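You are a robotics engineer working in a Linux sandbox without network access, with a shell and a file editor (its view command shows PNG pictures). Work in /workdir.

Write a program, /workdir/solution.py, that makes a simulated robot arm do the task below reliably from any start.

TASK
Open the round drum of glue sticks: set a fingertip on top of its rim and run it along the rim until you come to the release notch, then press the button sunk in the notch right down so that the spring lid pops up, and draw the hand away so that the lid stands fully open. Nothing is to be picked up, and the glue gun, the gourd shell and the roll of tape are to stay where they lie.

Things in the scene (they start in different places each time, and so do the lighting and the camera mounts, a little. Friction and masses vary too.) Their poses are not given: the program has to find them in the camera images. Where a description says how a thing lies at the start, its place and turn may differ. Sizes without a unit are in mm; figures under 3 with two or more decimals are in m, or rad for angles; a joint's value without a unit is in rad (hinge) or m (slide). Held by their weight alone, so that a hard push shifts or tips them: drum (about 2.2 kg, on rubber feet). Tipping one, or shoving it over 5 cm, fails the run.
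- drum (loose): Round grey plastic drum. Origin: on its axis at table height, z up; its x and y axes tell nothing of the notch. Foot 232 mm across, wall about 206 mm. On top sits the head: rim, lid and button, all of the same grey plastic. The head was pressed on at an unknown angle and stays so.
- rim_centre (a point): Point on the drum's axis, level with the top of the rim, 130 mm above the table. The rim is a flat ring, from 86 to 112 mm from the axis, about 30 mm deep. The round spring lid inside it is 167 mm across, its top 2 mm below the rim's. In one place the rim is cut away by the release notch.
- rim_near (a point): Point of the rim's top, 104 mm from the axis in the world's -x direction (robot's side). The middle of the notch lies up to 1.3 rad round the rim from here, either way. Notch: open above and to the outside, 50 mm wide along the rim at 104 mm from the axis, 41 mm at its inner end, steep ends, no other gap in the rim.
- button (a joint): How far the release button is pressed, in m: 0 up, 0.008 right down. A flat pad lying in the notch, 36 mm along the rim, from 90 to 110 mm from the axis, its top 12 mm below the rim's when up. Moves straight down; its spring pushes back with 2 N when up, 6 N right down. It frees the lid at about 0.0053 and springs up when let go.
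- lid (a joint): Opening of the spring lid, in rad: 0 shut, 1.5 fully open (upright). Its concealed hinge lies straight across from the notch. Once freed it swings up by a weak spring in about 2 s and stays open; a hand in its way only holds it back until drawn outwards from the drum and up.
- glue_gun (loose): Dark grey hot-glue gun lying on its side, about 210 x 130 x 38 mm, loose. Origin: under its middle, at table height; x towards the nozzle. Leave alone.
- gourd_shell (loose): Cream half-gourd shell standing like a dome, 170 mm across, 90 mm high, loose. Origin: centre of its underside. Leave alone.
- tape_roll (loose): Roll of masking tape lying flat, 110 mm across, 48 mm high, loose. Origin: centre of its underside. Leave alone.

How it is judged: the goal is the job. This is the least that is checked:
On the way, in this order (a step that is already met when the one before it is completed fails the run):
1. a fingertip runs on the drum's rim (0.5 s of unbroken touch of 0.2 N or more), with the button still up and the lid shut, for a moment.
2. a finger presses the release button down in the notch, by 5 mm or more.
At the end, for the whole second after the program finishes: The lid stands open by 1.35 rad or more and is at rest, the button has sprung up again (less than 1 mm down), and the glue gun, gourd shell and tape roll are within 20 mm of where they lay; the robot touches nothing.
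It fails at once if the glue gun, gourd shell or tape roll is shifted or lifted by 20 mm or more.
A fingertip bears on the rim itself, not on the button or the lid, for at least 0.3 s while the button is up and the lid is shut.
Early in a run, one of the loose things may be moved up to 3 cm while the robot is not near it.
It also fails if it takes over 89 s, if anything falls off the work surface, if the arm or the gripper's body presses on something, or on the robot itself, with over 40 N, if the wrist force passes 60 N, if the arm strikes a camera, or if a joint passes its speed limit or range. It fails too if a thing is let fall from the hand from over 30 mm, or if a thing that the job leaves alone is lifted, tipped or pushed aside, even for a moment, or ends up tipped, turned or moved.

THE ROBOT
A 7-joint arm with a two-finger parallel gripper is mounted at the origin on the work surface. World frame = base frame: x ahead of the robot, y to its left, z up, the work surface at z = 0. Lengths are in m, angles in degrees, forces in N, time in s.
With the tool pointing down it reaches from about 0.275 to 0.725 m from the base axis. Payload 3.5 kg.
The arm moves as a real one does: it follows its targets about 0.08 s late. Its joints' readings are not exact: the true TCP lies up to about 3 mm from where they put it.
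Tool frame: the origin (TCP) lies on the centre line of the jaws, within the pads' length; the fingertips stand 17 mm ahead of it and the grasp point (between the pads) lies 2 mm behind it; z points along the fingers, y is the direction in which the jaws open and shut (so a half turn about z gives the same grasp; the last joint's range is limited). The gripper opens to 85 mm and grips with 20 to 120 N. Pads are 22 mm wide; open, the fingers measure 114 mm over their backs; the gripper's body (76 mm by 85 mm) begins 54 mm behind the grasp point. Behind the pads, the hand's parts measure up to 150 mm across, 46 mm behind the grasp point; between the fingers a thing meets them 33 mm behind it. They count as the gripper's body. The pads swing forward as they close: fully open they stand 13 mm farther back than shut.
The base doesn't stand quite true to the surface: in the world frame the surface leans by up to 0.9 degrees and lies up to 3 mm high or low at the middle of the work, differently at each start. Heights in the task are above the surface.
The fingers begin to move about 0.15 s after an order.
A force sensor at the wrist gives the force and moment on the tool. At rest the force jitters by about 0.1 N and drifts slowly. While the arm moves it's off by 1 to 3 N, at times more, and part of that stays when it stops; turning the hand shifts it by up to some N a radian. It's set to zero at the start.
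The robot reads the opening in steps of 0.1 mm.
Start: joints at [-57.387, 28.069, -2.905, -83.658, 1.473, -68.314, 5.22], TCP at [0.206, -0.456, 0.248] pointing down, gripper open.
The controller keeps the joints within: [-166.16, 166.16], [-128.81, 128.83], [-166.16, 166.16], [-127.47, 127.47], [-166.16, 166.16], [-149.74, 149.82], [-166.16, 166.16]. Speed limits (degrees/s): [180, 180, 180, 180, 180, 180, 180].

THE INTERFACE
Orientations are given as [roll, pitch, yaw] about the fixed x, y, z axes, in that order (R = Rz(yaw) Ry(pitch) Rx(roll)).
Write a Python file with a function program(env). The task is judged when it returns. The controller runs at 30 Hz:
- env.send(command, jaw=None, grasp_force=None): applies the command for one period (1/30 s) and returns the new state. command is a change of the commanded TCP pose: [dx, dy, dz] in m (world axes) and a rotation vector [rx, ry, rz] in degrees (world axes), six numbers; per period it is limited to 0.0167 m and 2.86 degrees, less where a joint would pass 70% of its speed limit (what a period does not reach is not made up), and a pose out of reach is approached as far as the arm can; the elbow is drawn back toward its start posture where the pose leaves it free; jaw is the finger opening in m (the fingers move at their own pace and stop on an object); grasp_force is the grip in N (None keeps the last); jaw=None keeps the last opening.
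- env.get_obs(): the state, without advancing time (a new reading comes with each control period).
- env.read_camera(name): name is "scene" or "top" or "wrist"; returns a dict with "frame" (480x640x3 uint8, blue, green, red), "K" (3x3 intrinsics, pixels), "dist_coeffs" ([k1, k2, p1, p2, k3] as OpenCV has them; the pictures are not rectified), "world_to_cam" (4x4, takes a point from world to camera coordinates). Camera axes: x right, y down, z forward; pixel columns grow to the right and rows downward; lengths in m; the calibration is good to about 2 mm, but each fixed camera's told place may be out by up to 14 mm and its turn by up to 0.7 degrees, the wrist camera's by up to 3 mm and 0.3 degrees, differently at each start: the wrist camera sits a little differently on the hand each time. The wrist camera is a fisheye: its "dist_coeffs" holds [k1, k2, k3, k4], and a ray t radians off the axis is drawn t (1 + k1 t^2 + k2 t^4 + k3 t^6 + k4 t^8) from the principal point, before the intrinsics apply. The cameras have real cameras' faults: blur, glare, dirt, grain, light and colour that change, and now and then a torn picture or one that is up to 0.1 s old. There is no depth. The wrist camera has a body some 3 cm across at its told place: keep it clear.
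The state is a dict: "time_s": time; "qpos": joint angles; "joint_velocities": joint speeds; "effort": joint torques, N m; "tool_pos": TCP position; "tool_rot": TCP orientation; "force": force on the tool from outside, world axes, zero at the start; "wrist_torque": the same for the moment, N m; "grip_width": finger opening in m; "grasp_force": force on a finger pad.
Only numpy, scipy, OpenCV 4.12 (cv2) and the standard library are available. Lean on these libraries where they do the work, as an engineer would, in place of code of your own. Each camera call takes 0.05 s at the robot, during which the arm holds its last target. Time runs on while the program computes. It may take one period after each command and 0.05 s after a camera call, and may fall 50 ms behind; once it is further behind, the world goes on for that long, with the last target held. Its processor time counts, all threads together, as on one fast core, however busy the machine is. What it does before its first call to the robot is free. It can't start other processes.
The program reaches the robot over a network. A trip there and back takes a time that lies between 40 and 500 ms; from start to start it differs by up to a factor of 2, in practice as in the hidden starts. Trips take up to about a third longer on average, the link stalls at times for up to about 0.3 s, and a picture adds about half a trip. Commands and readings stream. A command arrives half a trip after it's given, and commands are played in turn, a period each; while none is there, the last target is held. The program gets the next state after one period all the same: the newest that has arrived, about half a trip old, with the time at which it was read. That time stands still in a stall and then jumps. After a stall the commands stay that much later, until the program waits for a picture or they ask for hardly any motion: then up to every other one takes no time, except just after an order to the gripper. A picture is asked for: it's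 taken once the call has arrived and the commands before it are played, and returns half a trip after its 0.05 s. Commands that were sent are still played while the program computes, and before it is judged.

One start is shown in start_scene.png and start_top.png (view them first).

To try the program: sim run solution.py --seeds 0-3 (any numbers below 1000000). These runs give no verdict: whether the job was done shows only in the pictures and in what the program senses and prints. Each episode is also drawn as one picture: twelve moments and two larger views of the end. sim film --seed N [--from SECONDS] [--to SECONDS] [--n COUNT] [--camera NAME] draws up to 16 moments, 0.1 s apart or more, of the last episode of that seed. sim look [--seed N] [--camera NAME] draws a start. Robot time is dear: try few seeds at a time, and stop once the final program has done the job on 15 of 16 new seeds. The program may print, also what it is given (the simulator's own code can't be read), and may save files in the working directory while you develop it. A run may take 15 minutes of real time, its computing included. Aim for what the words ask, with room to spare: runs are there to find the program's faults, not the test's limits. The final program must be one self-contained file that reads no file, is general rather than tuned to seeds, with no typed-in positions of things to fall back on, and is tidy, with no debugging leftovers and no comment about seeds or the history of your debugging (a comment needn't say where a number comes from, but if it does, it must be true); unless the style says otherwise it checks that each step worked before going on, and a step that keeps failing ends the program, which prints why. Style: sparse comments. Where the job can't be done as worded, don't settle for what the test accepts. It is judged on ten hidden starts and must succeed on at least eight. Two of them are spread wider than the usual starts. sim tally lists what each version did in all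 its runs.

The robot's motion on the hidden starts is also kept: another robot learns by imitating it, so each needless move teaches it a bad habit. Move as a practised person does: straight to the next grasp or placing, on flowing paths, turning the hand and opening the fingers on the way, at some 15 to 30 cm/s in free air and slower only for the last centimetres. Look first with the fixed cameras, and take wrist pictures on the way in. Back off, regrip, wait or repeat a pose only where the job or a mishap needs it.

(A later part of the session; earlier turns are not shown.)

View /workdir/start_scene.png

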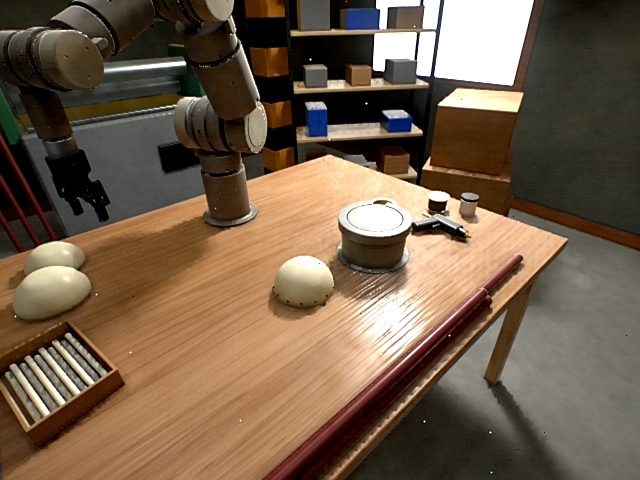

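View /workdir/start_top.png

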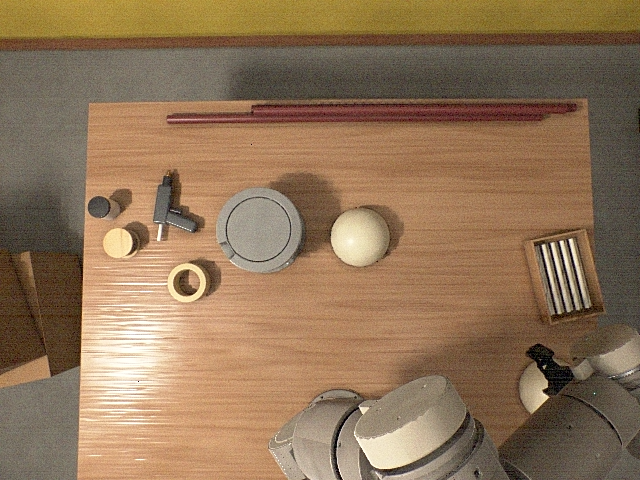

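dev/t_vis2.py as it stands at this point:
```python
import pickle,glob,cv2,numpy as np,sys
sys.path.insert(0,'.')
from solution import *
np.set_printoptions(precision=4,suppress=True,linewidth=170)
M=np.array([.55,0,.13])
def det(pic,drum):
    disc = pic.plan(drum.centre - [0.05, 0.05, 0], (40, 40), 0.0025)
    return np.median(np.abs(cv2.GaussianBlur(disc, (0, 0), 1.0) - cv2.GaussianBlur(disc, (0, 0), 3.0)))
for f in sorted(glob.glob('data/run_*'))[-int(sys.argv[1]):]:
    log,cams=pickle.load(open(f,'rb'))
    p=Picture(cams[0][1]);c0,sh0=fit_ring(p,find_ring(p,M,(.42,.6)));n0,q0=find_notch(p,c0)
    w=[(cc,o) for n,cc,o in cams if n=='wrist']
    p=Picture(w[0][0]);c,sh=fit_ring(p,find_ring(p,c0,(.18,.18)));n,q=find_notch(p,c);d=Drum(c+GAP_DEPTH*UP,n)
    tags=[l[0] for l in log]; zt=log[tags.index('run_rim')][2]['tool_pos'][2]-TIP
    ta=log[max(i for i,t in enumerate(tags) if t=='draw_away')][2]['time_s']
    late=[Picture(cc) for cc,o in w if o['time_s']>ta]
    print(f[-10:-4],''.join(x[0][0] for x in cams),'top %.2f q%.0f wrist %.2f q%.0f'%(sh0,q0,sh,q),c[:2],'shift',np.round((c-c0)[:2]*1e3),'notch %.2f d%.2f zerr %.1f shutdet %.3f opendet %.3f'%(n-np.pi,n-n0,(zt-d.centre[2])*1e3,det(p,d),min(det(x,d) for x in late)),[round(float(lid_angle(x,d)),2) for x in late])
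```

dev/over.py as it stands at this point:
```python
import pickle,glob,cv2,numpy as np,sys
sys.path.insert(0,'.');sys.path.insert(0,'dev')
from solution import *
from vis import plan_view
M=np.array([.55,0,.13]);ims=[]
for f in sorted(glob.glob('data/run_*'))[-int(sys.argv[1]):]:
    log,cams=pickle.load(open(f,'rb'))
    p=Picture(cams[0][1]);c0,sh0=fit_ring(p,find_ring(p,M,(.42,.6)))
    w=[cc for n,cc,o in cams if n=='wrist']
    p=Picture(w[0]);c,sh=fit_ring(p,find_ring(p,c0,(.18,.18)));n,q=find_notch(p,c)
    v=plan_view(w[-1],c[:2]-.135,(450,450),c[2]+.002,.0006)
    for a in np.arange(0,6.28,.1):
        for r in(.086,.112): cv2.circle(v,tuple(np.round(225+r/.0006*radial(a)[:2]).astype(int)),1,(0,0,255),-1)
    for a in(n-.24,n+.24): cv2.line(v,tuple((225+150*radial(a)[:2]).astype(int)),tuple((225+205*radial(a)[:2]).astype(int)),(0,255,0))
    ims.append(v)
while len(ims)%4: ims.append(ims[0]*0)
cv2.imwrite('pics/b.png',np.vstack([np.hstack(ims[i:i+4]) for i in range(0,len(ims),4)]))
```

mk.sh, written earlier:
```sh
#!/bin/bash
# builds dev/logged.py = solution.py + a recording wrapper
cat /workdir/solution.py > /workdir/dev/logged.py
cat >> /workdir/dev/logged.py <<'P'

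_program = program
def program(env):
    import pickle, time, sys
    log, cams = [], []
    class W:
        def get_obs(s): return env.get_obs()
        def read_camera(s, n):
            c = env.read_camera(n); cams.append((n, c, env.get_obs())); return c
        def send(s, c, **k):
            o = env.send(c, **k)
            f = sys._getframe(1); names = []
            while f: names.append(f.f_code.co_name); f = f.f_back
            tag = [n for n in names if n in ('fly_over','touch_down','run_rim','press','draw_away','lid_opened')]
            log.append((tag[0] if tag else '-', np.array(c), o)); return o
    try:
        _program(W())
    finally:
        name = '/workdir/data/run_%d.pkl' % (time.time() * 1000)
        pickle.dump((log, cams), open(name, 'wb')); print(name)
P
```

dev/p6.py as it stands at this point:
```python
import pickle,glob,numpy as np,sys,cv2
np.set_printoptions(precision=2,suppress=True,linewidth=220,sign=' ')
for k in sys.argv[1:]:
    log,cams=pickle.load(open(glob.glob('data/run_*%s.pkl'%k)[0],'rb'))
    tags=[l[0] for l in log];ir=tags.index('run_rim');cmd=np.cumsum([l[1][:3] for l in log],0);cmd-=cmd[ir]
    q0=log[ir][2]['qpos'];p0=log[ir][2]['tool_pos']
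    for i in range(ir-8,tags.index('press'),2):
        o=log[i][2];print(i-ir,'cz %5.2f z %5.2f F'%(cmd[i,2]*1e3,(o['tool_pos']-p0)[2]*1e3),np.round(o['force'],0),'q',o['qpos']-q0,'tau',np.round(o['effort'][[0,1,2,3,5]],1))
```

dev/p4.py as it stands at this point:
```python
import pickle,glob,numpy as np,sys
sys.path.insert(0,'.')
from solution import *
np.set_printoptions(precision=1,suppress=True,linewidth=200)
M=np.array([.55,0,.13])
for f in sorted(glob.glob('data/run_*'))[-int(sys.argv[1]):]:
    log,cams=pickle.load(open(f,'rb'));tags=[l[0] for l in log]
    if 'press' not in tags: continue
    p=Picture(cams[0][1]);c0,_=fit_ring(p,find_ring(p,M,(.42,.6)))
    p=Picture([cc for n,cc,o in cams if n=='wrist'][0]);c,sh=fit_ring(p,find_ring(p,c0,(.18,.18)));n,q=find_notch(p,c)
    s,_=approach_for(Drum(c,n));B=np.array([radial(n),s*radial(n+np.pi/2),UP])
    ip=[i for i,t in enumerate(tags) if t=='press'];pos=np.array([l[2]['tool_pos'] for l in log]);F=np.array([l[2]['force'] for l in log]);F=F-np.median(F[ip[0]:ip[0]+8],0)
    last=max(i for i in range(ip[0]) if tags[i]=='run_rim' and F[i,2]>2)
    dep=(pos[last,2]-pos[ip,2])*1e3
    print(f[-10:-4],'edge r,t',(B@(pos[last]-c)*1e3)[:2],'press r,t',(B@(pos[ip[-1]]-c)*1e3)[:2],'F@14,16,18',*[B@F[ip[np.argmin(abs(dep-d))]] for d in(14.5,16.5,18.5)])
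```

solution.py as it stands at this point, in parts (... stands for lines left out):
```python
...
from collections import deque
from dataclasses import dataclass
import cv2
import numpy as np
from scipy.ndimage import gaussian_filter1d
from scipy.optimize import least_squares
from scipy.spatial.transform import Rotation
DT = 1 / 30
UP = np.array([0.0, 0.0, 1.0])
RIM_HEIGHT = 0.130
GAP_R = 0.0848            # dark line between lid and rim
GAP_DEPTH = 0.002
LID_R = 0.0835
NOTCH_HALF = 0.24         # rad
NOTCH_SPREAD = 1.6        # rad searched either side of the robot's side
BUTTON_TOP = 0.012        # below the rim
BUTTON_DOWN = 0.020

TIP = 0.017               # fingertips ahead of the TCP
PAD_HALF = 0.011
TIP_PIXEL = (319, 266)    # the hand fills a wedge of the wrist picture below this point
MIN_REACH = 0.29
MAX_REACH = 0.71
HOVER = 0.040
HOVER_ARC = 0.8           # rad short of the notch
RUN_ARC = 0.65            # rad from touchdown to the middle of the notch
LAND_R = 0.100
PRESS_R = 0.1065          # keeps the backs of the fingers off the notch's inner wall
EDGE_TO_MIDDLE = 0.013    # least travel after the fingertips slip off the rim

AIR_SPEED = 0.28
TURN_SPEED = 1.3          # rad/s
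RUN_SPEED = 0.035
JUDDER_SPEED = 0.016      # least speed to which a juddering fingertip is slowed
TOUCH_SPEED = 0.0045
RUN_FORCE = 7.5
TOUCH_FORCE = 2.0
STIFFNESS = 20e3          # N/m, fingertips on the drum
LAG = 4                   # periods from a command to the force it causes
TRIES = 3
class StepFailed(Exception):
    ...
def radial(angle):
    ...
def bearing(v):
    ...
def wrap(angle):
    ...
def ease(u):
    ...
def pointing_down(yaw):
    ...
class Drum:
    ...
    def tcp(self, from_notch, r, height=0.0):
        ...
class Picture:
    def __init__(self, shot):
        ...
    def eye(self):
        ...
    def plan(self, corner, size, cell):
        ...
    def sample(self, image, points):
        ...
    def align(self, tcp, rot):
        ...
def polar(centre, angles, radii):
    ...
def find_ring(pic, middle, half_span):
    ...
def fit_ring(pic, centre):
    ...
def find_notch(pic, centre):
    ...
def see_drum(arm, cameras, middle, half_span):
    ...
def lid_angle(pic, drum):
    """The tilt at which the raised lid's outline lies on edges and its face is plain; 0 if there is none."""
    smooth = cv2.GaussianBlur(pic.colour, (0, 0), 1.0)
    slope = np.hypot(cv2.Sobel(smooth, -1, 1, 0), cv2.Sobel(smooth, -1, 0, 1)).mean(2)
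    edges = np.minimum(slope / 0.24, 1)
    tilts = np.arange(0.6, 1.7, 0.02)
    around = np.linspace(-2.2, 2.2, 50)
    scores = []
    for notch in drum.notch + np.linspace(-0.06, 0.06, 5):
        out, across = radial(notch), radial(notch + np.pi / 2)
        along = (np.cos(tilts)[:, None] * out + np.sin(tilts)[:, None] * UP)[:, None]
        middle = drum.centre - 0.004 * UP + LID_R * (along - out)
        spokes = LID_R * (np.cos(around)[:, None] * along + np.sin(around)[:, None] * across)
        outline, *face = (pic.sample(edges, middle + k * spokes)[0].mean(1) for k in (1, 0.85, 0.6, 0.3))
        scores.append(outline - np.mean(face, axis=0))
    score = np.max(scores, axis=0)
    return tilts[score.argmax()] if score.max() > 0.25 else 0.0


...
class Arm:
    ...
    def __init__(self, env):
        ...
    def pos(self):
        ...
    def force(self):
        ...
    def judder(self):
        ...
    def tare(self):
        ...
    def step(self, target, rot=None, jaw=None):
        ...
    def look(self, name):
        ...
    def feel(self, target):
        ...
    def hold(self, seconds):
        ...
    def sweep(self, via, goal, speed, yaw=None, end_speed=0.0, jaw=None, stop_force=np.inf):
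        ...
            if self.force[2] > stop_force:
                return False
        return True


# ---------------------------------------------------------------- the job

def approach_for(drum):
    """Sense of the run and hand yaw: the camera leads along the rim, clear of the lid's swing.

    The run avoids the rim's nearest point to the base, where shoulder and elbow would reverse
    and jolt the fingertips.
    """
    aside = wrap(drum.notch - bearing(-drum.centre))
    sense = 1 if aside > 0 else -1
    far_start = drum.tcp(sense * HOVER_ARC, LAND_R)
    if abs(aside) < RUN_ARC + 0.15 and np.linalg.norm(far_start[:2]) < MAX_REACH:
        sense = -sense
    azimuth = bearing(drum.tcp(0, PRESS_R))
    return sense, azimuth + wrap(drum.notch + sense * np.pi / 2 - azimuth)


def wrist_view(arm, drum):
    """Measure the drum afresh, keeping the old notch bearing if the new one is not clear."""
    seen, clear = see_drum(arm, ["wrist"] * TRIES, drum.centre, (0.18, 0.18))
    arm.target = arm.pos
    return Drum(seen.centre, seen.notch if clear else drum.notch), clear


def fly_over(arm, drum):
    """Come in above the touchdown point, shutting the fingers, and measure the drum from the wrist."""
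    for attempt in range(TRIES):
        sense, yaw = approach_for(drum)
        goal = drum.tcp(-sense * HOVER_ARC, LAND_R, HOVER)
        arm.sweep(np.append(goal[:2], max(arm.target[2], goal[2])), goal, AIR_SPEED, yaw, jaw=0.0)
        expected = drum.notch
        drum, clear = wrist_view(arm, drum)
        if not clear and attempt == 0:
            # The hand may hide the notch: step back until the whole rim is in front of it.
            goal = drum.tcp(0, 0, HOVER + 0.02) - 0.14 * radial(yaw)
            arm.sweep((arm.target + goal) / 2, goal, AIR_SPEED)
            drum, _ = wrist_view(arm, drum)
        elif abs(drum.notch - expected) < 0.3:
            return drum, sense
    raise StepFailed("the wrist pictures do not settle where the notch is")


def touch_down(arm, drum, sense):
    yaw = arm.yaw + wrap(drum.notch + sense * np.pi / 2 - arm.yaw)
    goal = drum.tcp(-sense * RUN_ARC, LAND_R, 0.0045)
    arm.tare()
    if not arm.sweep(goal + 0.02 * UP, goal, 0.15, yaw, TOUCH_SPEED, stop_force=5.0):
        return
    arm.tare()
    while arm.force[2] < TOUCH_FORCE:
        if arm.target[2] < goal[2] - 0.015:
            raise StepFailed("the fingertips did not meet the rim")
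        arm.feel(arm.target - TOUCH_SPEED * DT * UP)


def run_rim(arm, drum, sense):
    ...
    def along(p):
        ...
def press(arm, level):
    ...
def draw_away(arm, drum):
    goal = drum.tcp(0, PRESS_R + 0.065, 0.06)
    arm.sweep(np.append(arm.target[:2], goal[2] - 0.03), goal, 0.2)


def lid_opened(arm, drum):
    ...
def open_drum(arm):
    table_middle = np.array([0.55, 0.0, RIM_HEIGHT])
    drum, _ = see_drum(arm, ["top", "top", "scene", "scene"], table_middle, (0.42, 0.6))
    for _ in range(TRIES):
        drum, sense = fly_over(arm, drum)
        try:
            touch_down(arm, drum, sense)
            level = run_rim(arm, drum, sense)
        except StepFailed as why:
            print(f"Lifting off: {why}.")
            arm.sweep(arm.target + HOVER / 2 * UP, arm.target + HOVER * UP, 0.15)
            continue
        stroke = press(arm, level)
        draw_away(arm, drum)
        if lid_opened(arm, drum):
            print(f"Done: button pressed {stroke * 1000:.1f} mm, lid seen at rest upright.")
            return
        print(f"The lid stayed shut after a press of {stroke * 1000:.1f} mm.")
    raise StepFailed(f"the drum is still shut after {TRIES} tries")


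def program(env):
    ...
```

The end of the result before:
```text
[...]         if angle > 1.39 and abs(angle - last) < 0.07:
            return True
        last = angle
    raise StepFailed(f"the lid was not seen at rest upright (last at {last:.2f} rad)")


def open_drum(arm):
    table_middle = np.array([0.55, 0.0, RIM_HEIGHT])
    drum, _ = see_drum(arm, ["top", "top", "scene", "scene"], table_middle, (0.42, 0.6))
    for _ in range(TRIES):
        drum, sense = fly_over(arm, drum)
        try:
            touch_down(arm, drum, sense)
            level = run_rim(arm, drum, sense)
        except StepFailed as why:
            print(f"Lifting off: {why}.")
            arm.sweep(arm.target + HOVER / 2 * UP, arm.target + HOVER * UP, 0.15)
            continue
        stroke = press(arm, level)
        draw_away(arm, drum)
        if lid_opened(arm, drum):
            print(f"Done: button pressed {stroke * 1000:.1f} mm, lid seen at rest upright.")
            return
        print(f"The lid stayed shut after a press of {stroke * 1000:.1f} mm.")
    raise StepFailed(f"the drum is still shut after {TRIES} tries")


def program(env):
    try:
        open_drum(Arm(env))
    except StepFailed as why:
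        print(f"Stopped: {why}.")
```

```bash
cd /workdir; sed -i 's/table_middle/search_middle/g' solution.py; python3 - <<'E'
import pickle,glob,numpy as np
for f in sorted(glob.glob('data/run_*'))[-10:]:
    log,_=pickle.load(open(f,'rb'));q=np.array([l[2]['qpos'] for l in log]);p=np.array([l[2]['tool_pos'] for l in log])
    tags=[l[0] for l in log];o=log[tags.index('press')][2]
    rel=(o['tool_rot'][2]-np.degrees(np.arctan2(o['tool_pos'][1],o['tool_pos'][0]))+180)%360-180
    print(f[-10:-4],'yaw-az %.0f'%rel,np.round(abs(q).max(0)),'vmax %.2f'%(np.linalg.norm(np.cumsum([l[1][:3] for l in log],0)[3:]-np.cumsum([l[1][:3] for l in log],0)[:-3],axis=1).max()*10))
E
sim run solution.py --seeds 100-103; sim run solution.py --seeds 104-107
```

```text
456895 yaw-az 130 [ 57.  33.  25. 103.  12.  68. 132.] vmax 0.20
458512 yaw-az 110 [ 57.  31.  20. 107.   9.  68. 109.] vmax 0.20
459084 yaw-az 108 [ 57.  39.  28.  97.  16.  68. 105.] vmax 0.24
478220 yaw-az 131 [ 57.  36.  27.  98.  15.  68. 132.] vmax 0.21
552683 yaw-az 140 [ 57.  43.  34.  98.  21.  74. 139.] vmax 0.24
552919 yaw-az -123 [ 57.  38.   9. 102.   4.  68. 134.] vmax 0.28
555130 yaw-az -124 [ 57.  41.   7.  97.   3.  68. 133.] vmax 0.28
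555150 yaw-az -131 [ 57.  45.   8.  93.   3.  70. 141.] vmax 0.28
575303 yaw-az -9 [ 57.  56.  22. 107.  16.  89.  27.] vmax 0.28
595034 yaw-az 11 [ 57.  46.  17. 106.   9.  70.   5.] vmax 0.28
seed 100: ran (15.92 s)
  peaks (forces smoothed over 0.04 s; joint_speed as a share of its limit): {'wrist_N': 27.4, 'joint_speed': 0.2}
  printed:
    Done: button pressed 8.0 mm, lid seen at rest upright.
seed 101: ran (18.32 s)
  peaks (forces smoothed over 0.04 s; joint_speed as a share of its limit): {'wrist_N': 17.25, 'joint_speed': 0.29}
  printed:
    Stopped: the lid was not seen at rest upright (last at 1.22 rad).
seed 102: ran (13.77 s)
  peaks (forces smoothed over 0.04 s; joint_speed as a share of its limit): {'wrist_N': 20.73, 'joint_speed': 0.24}
  printed:
    Done: button pressed 7.9 mm, lid seen at rest upright.
seed 103: ran (13.77 s)
  peaks (forces smoothed over 0.04 s; joint_speed as a share of its limit): {'wrist_N': 21.63, 'joint_speed': 0.32}
  printed:
    Done: button pressed 8.1 mm, lid seen at rest upright.
seed 100 drawn, picture: /workdir/pics/film_37_100.png
seed 101 drawn, picture: /workdir/pics/film_37_101.png
seed 102 drawn, picture: /workdir/pics/film_37_102.png
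seed 103 drawn, picture: /workdir/pics/film_37_103.png
4 run
seed 104: ran (14.42 s)
  peaks (forces smoothed over 0.04 s; joint_speed as a share of its limit): {'wrist_N': 19.51, 'joint_speed': 0.36}
  printed:
    Done: button pressed 7.9 mm, lid seen at rest upright.
seed 105: ran (14.67 s)
  peaks (forces smoothed over 0.04 s; joint_speed as a share of its limit): {'wrist_N': 17.64, 'joint_speed': 0.32}
  printed:
    Done: button pressed 7.7 mm, lid seen at rest upright.
seed 106: ran (16.26 s)
  peaks (forces smoothed over 0.04 s; joint_speed as a share of its limit): {'wrist_N': 20.7, 'joint_speed': 0.18}
  printed:
    Done: button pressed 7.0 mm, lid seen at rest upright.
seed 107: ran (14.2 s)
  peaks (forces smoothed over 0.04 s; joint_speed as a share of its limit): {'wrist_N': 18.87, 'joint_speed': 0.31}
  printed:
    Done: button pressed 7.8 mm, lid seen at rest upright.
seed 104 drawn, picture: /workdir/pics/film_41_104.png
seed 105 drawn, picture: /workdir/pics/film_41_105.png
seed 106 drawn, picture: /workdir/pics/film_41_106.png
seed 107 drawn, picture: /workdir/pics/film_41_107.png
4 run
```

View /workdir/pics/film_37_101.png

```bash
cd /workdir; dev/mk.sh; sim run dev/logged.py --seeds 101; sim run dev/logged.py --seeds 106;  sim run dev/logged.py --seeds 100; python3 dev/p4.py 3; python3 dev/t_vis2.py 3; python3 dev/plot.py 3; python3 dev/over.py 3
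```

View /workdir/pics/a.png

View /workdir/pics/b.png

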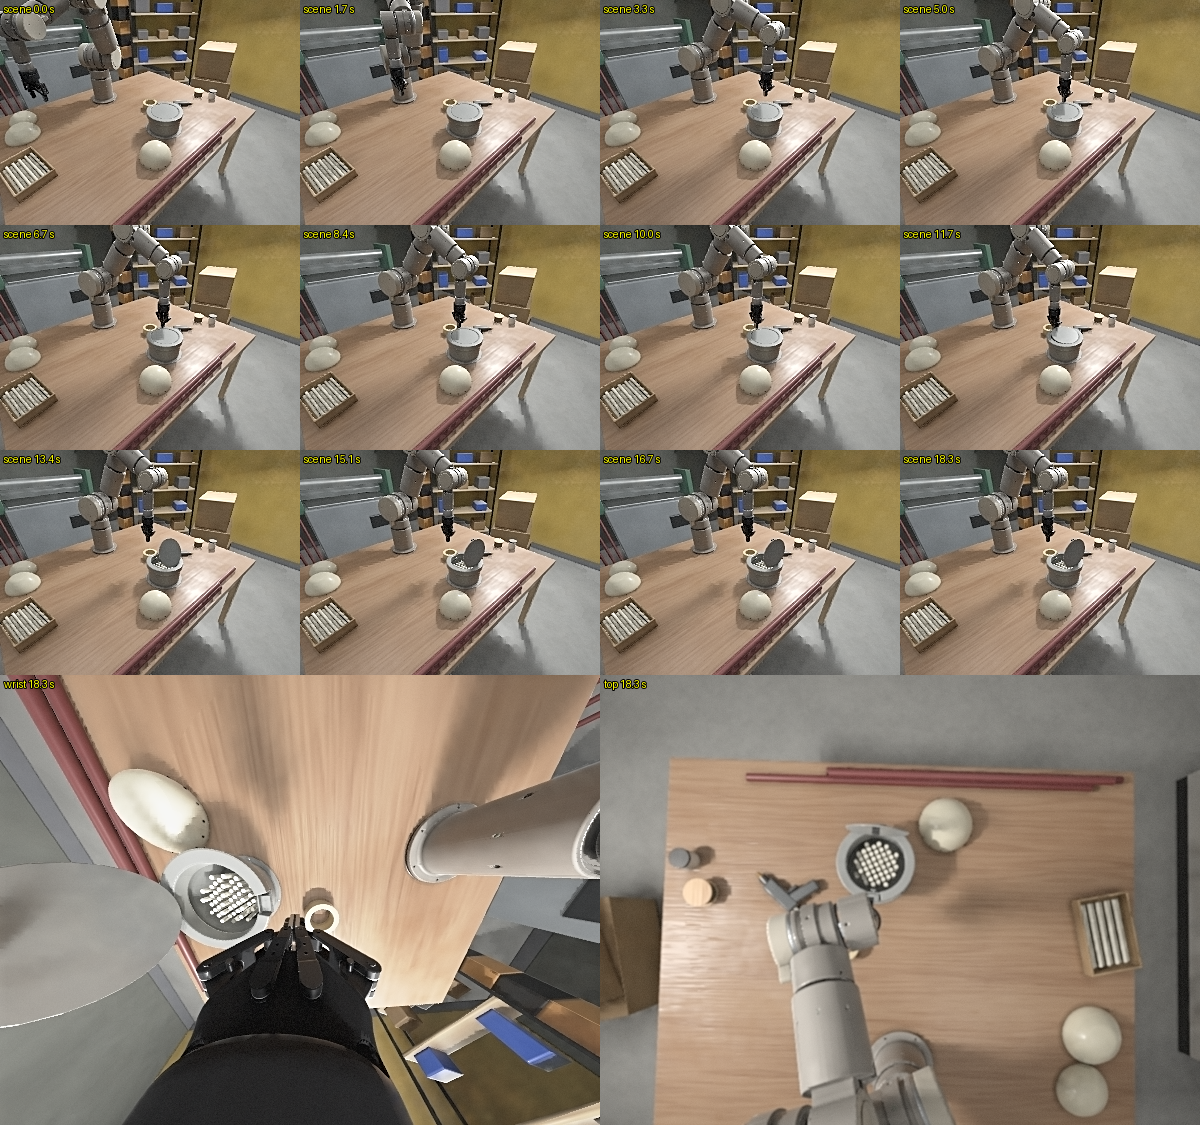

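```text
seed 101: ran (18.37 s, 0.05 s of it while the program computed)
  peaks (forces smoothed over 0.04 s; joint_speed as a share of its limit): {'wrist_N': 17.25, 'joint_speed': 0.29}
  printed:
    Stopped: the lid was not seen at rest upright (last at 1.22 rad).
    /workdir/data/run_1799224737097.pkl
seed 101 drawn, picture: /workdir/pics/film_42_101.png
1 run
seed 106: ran (16.26 s)
  peaks (forces smoothed over 0.04 s; joint_speed as a share of its limit): {'wrist_N': 20.7, 'joint_speed': 0.18}
  printed:
    Done: button pressed 7.0 mm, lid seen at rest upright.
    /workdir/data/run_1799224753736.pkl
seed 106 drawn, picture: /workdir/pics/film_43_106.png
1 run
seed 100: ran (15.92 s)
  peaks (forces smoothed over 0.04 s; joint_speed as a share of its limit): {'wrist_N': 27.4, 'joint_speed': 0.2}
  printed:
    Done: button pressed 8.0 mm, lid seen at rest upright.
    /workdir/data/run_1799224771265.pkl
seed 100 drawn, picture: /workdir/pics/film_44_100.png
1 run
737097 edge r,t [103.3 -12.4] press r,t [104.9   0.6] F@14,16,18 [1.7 0.3 4.4] [1.5 0.3 5.1] [1.9 1.5 6.8]
753736 edge r,t [105.   -2.1] press r,t [105.   11.7] F@14,16,18 [ 2.5 -2.1 13.2] [ 4.7  0.1 10. ] [ 5.4 -1.3 12.8]
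771265 edge r,t [106.2  -2.6] press r,t [105.8  10.1] F@14,16,18 [ 0.  -1.   4.2] [ 0.4 -1.7  4.1] [ 0.5 -1.2  5. ]
737097 twwwwwwwwwwwww top 0.98 q15 wrist 1.00 q10 [0.6123 0.0864] shift [2. 4.] notch -0.08 d-0.01 zerr -1.8 shutdet 0.008 opendet 0.103 [0.94, 1.18, 1.18, 1.22, 1.22, 1.5, 1.22, 1.22, 1.22, 1.22]
753736 twwwwwwww top 0.94 q15 wrist 0.98 q24 [ 0.5598 -0.1846] shift [1. 5.] notch 0.82 d0.01 zerr -1.5 shutdet 0.002 opendet 0.071 [0.9, 1.16, 1.38, 1.48, 1.48]
771265 twwwww top 0.98 q10 wrist 1.00 q10 [ 0.5965 -0.0071] shift [ 3. 18.] notch 0.88 d0.00 zerr 1.7 shutdet 0.002 opendet 0.080 [0.0, 1.26, 1.5, 1.52]
737097 touch 4.33s slid 55mm min 6.1 max 17.1 gaps 0
753736 touch 4.80s slid 65mm min 2.2 max 15.8 gaps 0
771265 touch 5.46s slid 64mm min -0.5 max 18.9 gaps 8
```

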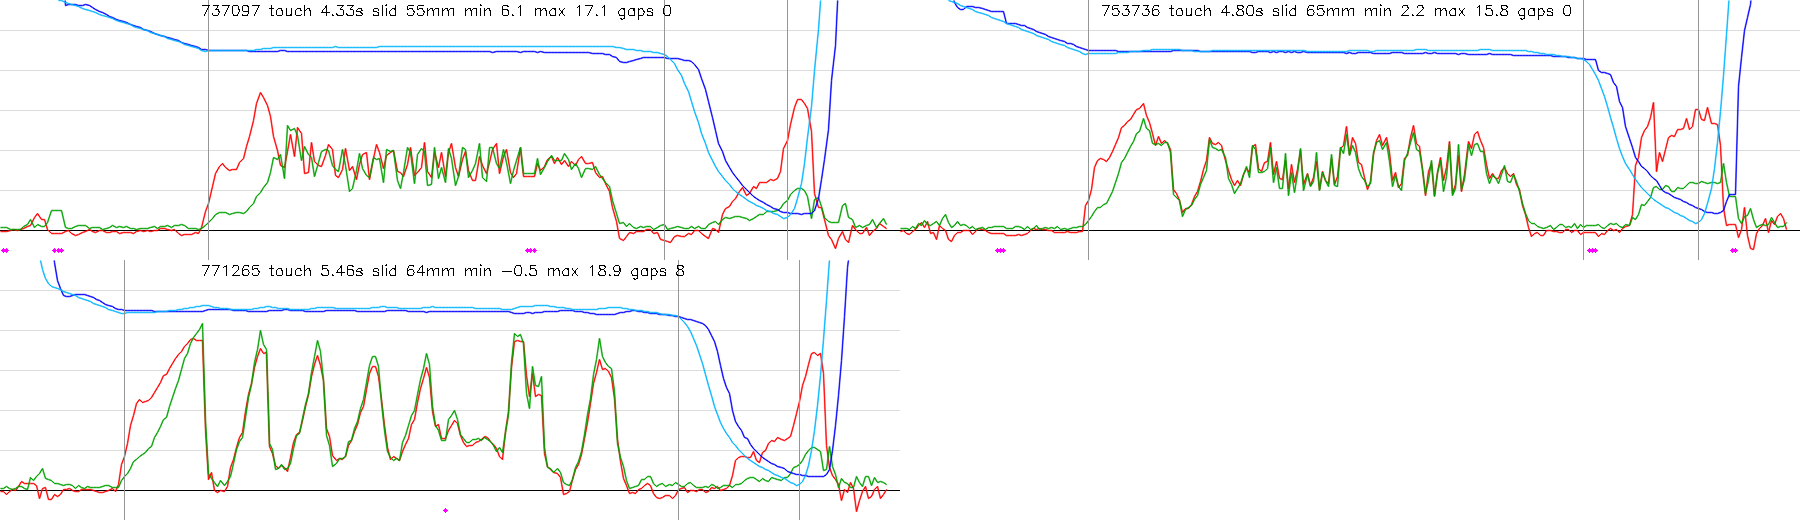

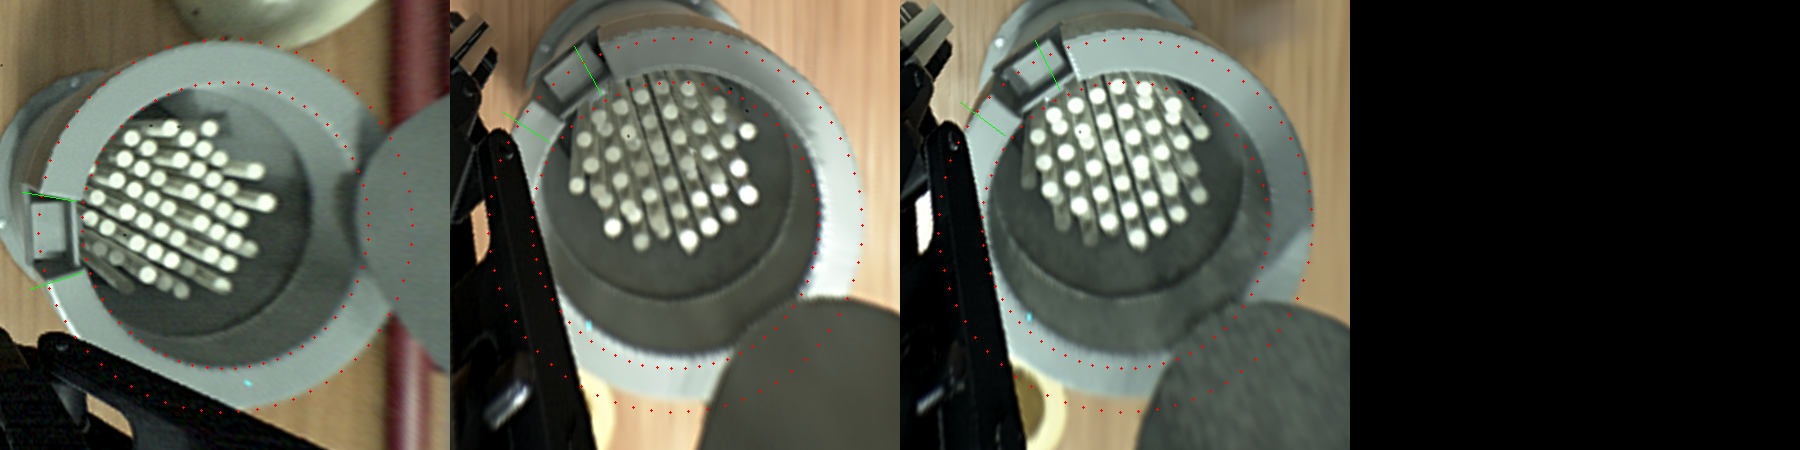

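```bash
cd /workdir; python3 - <<'E'
import pickle,glob,numpy as np,cv2
X=[];Y=[]
for f in sorted(glob.glob('data/run_*')):
    log,cams=pickle.load(open(f,'rb'))
    for l in log[30::5]:
        o=l[2];p=o['tool_pos'];X.append([np.hypot(p[0],p[1]),p[2],o['qpos'][3],o['qpos'][5]])
    if f[-10:-4]=='737097': cv2.imwrite('pics/b.png',np.hstack([cams[-1][1]['frame'],cams[-5][1]['frame']]))
X=np.array(X);m=(X[:,1]<.16)
for r in np.arange(.36,.72,.03):
    k=m&(abs(X[:,0]-r)<.005)
    if k.any(): print('%.2f'%r,X[k].mean(0).round(3))
c=np.cos(np.radians(X[m,2]));A=np.c_[np.ones(m.sum()),c];w=np.linalg.lstsq(A,X[m,0]**2,rcond=None)[0]
for q in (60,45,30,0): print(q,np.sqrt(w[0]+w[1]*np.cos(np.radians(q))))
print(X[X[:,0].argmax()])
E
```

View /workdir/pics/b.png

```text
0.45 [   0.449    0.147 -101.058  -48.723]
0.48 [  0.48    0.146 -95.994 -51.332]
0.51 [  0.51    0.143 -90.662 -53.419]
0.54 [  0.54    0.145 -86.571 -56.274]
0.57 [  0.57    0.143 -81.127 -59.374]
0.60 [  0.597   0.132 -74.261 -61.262]
0.63 [  0.628   0.14  -67.737 -66.047]
0.66 [  0.661   0.147 -57.544 -72.6  ]
0.69 [  0.687   0.134 -50.019 -75.645]
60 0.6534855568979888
45 0.7020593818146814
30 0.7371643342728691
0 0.7655095407363349
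[  0.70071125   0.20582402 -37.6933645  -88.96967017]
```

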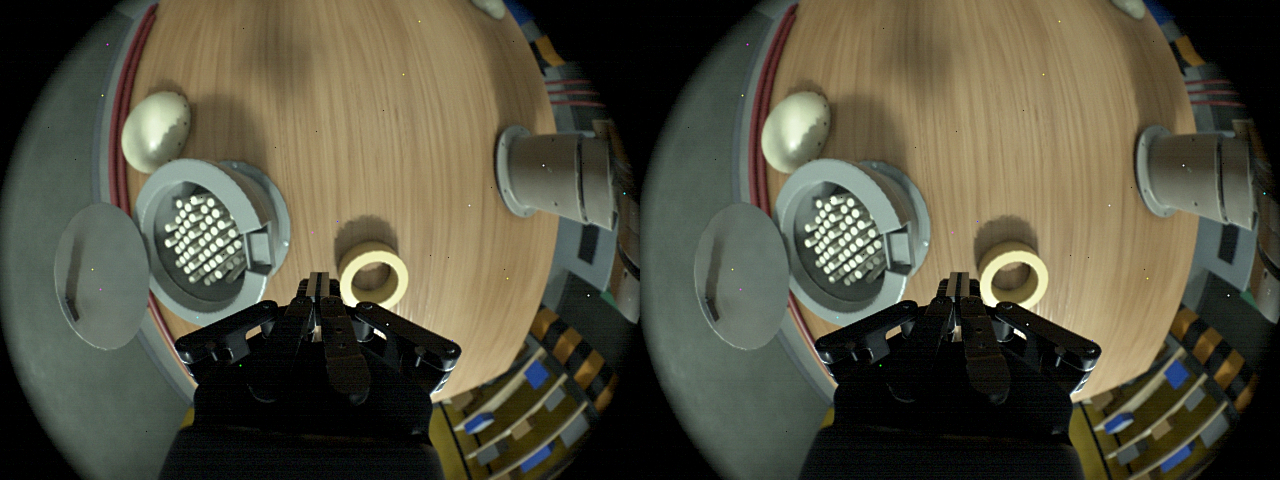

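```bash
cd /workdir; cat > dev/t_lid3.py <<'E'
import pickle,glob,numpy as np,sys,time
sys.path.insert(0,'.')
from solution import *
M=np.array([.55,0,.13])
def P(cc,o):
    p=Picture(cc);p.align(o['tool_pos'],Rotation.from_euler('xyz',o['tool_rot'],degrees=True));return p
def lid2(pic, drum,sat,blur,mode):
    smooth = cv2.GaussianBlur(pic.colour, (0, 0), blur)
    slope = np.hypot(cv2.Sobel(smooth, -1, 1, 0), cv2.Sobel(smooth, -1, 0, 1)).mean(2)
    edges = np.minimum(slope / sat, 1)
    tilts = np.arange(0.6, 1.7, 0.02); around = np.linspace(-2.2, 2.2, 50); scores = []
    for notch in drum.notch + np.linspace(-0.06, 0.06, 5):
        out, across = radial(notch), radial(notch + np.pi / 2)
        along = (np.cos(tilts)[:, None] * out + np.sin(tilts)[:, None] * UP)[:, None]
        middle = drum.centre - 0.004 * UP + LID_R * (along - out)
        spokes = LID_R*(np.cos(around)[:, None] * along + np.sin(around)[:, None] * across)
        outline,*face = (pic.sample(edges, middle + k* spokes)[0] for k in (1,.85,.6,.3))
        face=np.hstack(face)
        scores.append(outline.mean(1)-(face.mean(1) if mode==0 else np.median(face,1)))
    s=np.max(scores,0);return tilts,s
D=[]
for f in sorted(glob.glob('data/run_*')):
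    log,cams=pickle.load(open(f,'rb'));tags=[l[0] for l in log]
    if 'press' not in tags or f[-10:-4] in('268151',): continue
    p=Picture(cams[0][1]);c0,_=fit_ring(p,find_ring(p,M,(.42,.6)))
    w=[(cc,o) for n,cc,o in cams if n=='wrist'];t0=log[tags.index('touch_down')][2]['time_s'];t1=log[tags.index('lid_opened')][2]['time_s']
    p=P(*[x for x in w if x[1]['time_s']<=t0][-1]);c,sh=fit_ring(p,find_ring(p,c0,(.18,.18)));n,q=find_notch(p,c)
    late=[x for x in w if x[1]['time_s']>t1]
    D.append((f[-10:-4],P(*w[-1]),P(*late[0]),Drum(c+GAP_DEPTH*UP,n)))
for sat in(.08,.12,.18,.24):
  for blur in(.7,1.0):
    for mode in(0,1):
        mg=[];mg2=[];top=[]
        for k,p,p0,d in D:
            t,s=lid2(p,d,sat,blur,mode);mg.append(s[t>1.39].max()-s[t<1.33].max());top.append(s.max())
            t,s=lid2(p0,d,sat,blur,mode);mg2.append(s[t<1.33].max()-s[t>1.39].max())
        o=np.argsort(mg)[:3];print(sat,blur,mode,'open margin',[(D[i][0],round(float(mg[i]),2)) for i in o],'min score %.2f'%min(top),'early margin',np.round(np.sort(mg2)[:3],2))
E
python3 dev/t_lid3.py
```

```text
0.08 0.7 0 open margin [('555150', -0.0), ('456895', -0.0), ('737097', 0.02)] min score 0.03 early margin [-0.02  0.06  0.06]
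0.08 0.7 1 open margin [('555150', -0.02), ('552919', -0.01), ('456895', 0.01)] min score 0.00 early margin [-0.13 -0.01  0.02]
0.08 1.0 0 open margin [('555150', 0.0), ('552919', 0.0), ('737097', 0.02)] min score 0.08 early margin [-0.01  0.1   0.1 ]
0.08 1.0 1 open margin [('555150', -0.03), ('552919', -0.01), ('456895', 0.02)] min score 0.01 early margin [-0.04  0.02  0.02]
0.12 0.7 0 open margin [('555150', -0.01), ('737097', 0.02), ('555130', 0.04)] min score 0.11 early margin [0.06 0.19 0.19]
0.12 0.7 1 open margin [('555150', 0.01), ('552919', 0.06), ('737097', 0.07)] min score 0.08 early margin [0.01 0.03 0.09]
0.12 1.0 0 open margin [('555150', 0.01), ('737097', 0.02), ('552919', 0.04)] min score 0.22 early margin [0.06 0.21 0.21]
0.12 1.0 1 open margin [('555150', 0.02), ('552919', 0.07), ('737097', 0.08)] min score 0.21 early margin [0.04 0.07 0.09]
0.18 0.7 0 open margin [('555150', 0.02), ('737097', 0.03), ('555130', 0.04)] min score 0.29 early margin [0.1  0.25 0.33]
0.18 0.7 1 open margin [('555150', 0.04), ('737097', 0.09), ('555130', 0.09)] min score 0.33 early margin [0.04 0.12 0.21]
0.18 1.0 0 open margin [('737097', 0.01), ('555150', 0.04), ('555130', 0.05)] min score 0.43 early margin [0.11 0.26 0.36]
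0.18 1.0 1 open margin [('555150', 0.06), ('737097', 0.08), ('555130', 0.12)] min score 0.46 early margin [0.06 0.17 0.2 ]
0.24 0.7 0 open margin [('737097', 0.01), ('555130', 0.02), ('555150', 0.02)] min score 0.44 early margin [0.13 0.29 0.43]
0.24 0.7 1 open margin [('555150', 0.04), ('737097', 0.07), ('555130', 0.07)] min score 0.49 early margin [0.08 0.17 0.32]
0.24 1.0 0 open margin [('737097', -0.01), ('555130', 0.02), ('552919', 0.05)] min score 0.49 early margin [0.13 0.29 0.47]
0.24 1.0 1 open margin [('737097', 0.06), ('555150', 0.08), ('555130', 0.09)] min score 0.52 early margin [0.14 0.19 0.31]
```

```bash
cd /workdir; python3 - <<'E'
s=open('solution.py').read()
def rep(a,b):
    global s
    assert s.count(a)==1,a
    s=s.replace(a,b)
rep('''spokes)[0].mean(1) for k in (1, 0.85, 0.6, 0.3))
        scores.append(outline - np.mean(face, axis=0))''','''spokes)[0] for k in (1, 0.85, 0.6, 0.3))
        scores.append(outline.mean(1) - np.median(np.hstack(face), axis=1))''')
rep('score.max() > 0.25','score.max() > 0.35')
rep('MAX_REACH = 0.71','MAX_REACH = 0.725')
rep('''HOVER_ARC = 0.8           # rad short of the notch
''','''CLEAR_R = 0.17            # from here outwards the hand is clear of the lid's swing
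''')
a=s.index('def approach_for');b=s.index('def wrist_view')
s=s[:a]+'''def plan_approach(drum, start):
    """Sense of the run round the rim, hand yaw, and where on the way in to take the wrist picture.

    The fingertips are drawn towards the base wherever the reach allows: pushed away, they dig in
    and drag the drum. The camera stays over the line of the rim, clear of the lid's swing; it
    leads unless the last joint cannot turn that far.
    """
    aside = wrap(drum.notch - bearing(-drum.centre))
    away = 1 if aside > 0 else -1
    sense = -away if np.linalg.norm(drum.tcp(away * RUN_ARC, LAND_R)[:2]) < MAX_REACH else away
    facing = sense if abs(aside) < 0.8 else away
    azimuth = bearing(drum.tcp(0, PRESS_R))
    yaw = azimuth + wrap(drum.notch + facing * np.pi / 2 - azimuth)

    landing = drum.tcp(-sense * RUN_ARC, LAND_R)
    views = [drum.tcp(-facing * 0.8, LAND_R, HOVER)]
    if facing != sense:
        views.append(drum.tcp(-facing * 0.15, CLEAR_R, HOVER))
    return sense, yaw, min(views, key=lambda v: np.linalg.norm(v - start) + np.linalg.norm(landing - v))


'''+s[b:]
rep('''"""Come in above the touchdown point, shutting the fingers, and measure the drum from the wrist."""''','''"""Come in over the rim, shutting the fingers, and measure the drum from the wrist."""''')
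rep('''        sense, yaw = approach_for(drum)
        goal = drum.tcp(-sense * HOVER_ARC, LAND_R, HOVER)
''','''        sense, yaw, goal = plan_approach(drum, arm.target)
''')
rep('''    yaw = arm.yaw + wrap(drum.notch + sense * np.pi / 2 - arm.yaw)
''','''    yaw = arm.yaw + wrap(2 * (drum.notch + np.pi / 2 - arm.yaw)) / 2
''')
rep('arm.sweep(goal + 0.02 * UP, goal, 0.15, yaw','arm.sweep(goal + 0.03 * UP, goal, 0.2, yaw')
rep('drum.tcp(0, PRESS_R + 0.065, 0.06)','drum.tcp(0, CLEAR_R, 0.06)')
open('solution.py','w').write(s)
E
sed -i 's/s,_=approach_for(Drum(c,n))/s=plan_approach(Drum(c,n),M)[0]/' dev/p4.py
python3 dev/t_shut2.py | grep -E '156807|737097'
dev/mk.sh; for s in 100 106 13 3; do sim run dev/logged.py --seeds $s; done; python3 dev/p4.py 4; python3 dev/t_vis2.py 4; python3 dev/plot.py 4; python3 dev/over.py 4
```

View /workdir/pics/a.png

View /workdir/pics/b.png

```text
156807 ['0.98/0.84', '0.97/0.00', '0.98/0.86', '0.98/0.00', '1.00/0.00']
737097 ['0.54/0.94', '0.55/1.18', '0.60/1.42', '0.59/1.50', '0.58/1.48']
seed 100: ran (12.67 s)
  peaks (forces smoothed over 0.04 s; joint_speed as a share of its limit): {'wrist_N': 18.44, 'joint_speed': 0.19}
  printed:
    Done: button pressed 7.8 mm, lid seen at rest upright.
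    /workdir/data/run_1799224907343.pkl
seed 100 drawn, picture: /workdir/pics/film_45_100.png
1 run
seed 106: ran (13.27 s)
  peaks (forces smoothed over 0.04 s; joint_speed as a share of its limit): {'wrist_N': 14.12, 'joint_speed': 0.17}
  printed:
    Done: button pressed 8.1 mm, lid seen at rest upright.
    /workdir/data/run_1799224925729.pkl
seed 106 drawn, picture: /workdir/pics/film_46_106.png
1 run
seed 13: ran (16.17 s, 0.05 s of it while the program computed)
  peaks (forces smoothed over 0.04 s; joint_speed as a share of its limit): {'wrist_N': 18.73, 'joint_speed': 0.21}
  printed:
    Done: button pressed 8.2 mm, lid seen at rest upright.
    /workdir/data/run_1799224946995.pkl
seed 13 drawn, picture: /workdir/pics/film_47_13.png
1 run
seed 3: ran (12.9 s, 0.05 s of it while the program computed)
  peaks (forces smoothed over 0.04 s; joint_speed as a share of its limit): {'wrist_N': 16.93, 'joint_speed': 0.24}
  printed:
    Done: button pressed 8.4 mm, lid seen at rest upright.
    /workdir/data/run_1799224965670.pkl
seed 3 drawn, picture: /workdir/pics/film_48_3.png
1 run
907343 edge r,t [101.2 -17. ] press r,t [105.   -0.4] F@14,16,18 [0.7 0.6 4.6] [0.3 1.5 4. ] [0.3 1.7 6.8]
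925729 edge r,t [101.8 -16.2] press r,t [104.5  -1.4] F@14,16,18 [0.3 0.1 2.8] [-0.4  1.4  4.7] [0.1 1.5 5.9]
946995 edge r,t [105.5 -15.4] press r,t [108.4   0.8] F@14,16,18 [0.2 0.3 3. ] [-1.9 -0.2  4.1] [-3.   0.2  5. ]
965670 edge r,t [105.6 -16.1] press r,t [108.2  -1.5] F@14,16,18 [0.6 0.8 4.2] [1.7 1.3 5. ] [1.5 1.5 6.3]
907343 twwwww top 0.98 q10 wrist 0.99 q10 [ 0.5964 -0.0061] shift [ 3. 19.] notch 0.89 d0.01 zerr 1.3 shutdet 0.003 opendet 0.078 [0.0, 1.2, 1.52, 1.5]
925729 twwwwww top 0.94 q15 wrist 0.90 q18 [ 0.5597 -0.1841] shift [1. 5.] notch 0.82 d0.01 zerr -2.7 shutdet 0.004 opendet 0.079 [0.96, 1.22, 1.42, 1.48]
946995 twwwwww top 1.00 q5 wrist 1.00 q50 [0.6421 0.2194] shift [-12. -16.] notch -1.24 d0.01 zerr 0.5 shutdet 0.002 opendet 0.107 [0.94, 1.3, 1.48, 1.48]
965670 twwwww top 0.99 q15 wrist 1.00 q6 [ 0.6564 -0.1397] shift [-1.  8.] notch -1.26 d0.00 zerr 1.0 shutdet 0.002 opendet 0.109 [0.96, 1.22, 1.46, 1.5]
907343 touch 2.17s slid 50mm min 5.0 max 12.6 gaps 0
925729 touch 2.17s slid 53mm min 4.5 max 13.0 gaps 0
946995 touch 4.19s slid 51mm min 4.8 max 14.6 gaps 0
965670 touch 2.13s slid 52mm min 4.4 max 12.6 gaps 0
```

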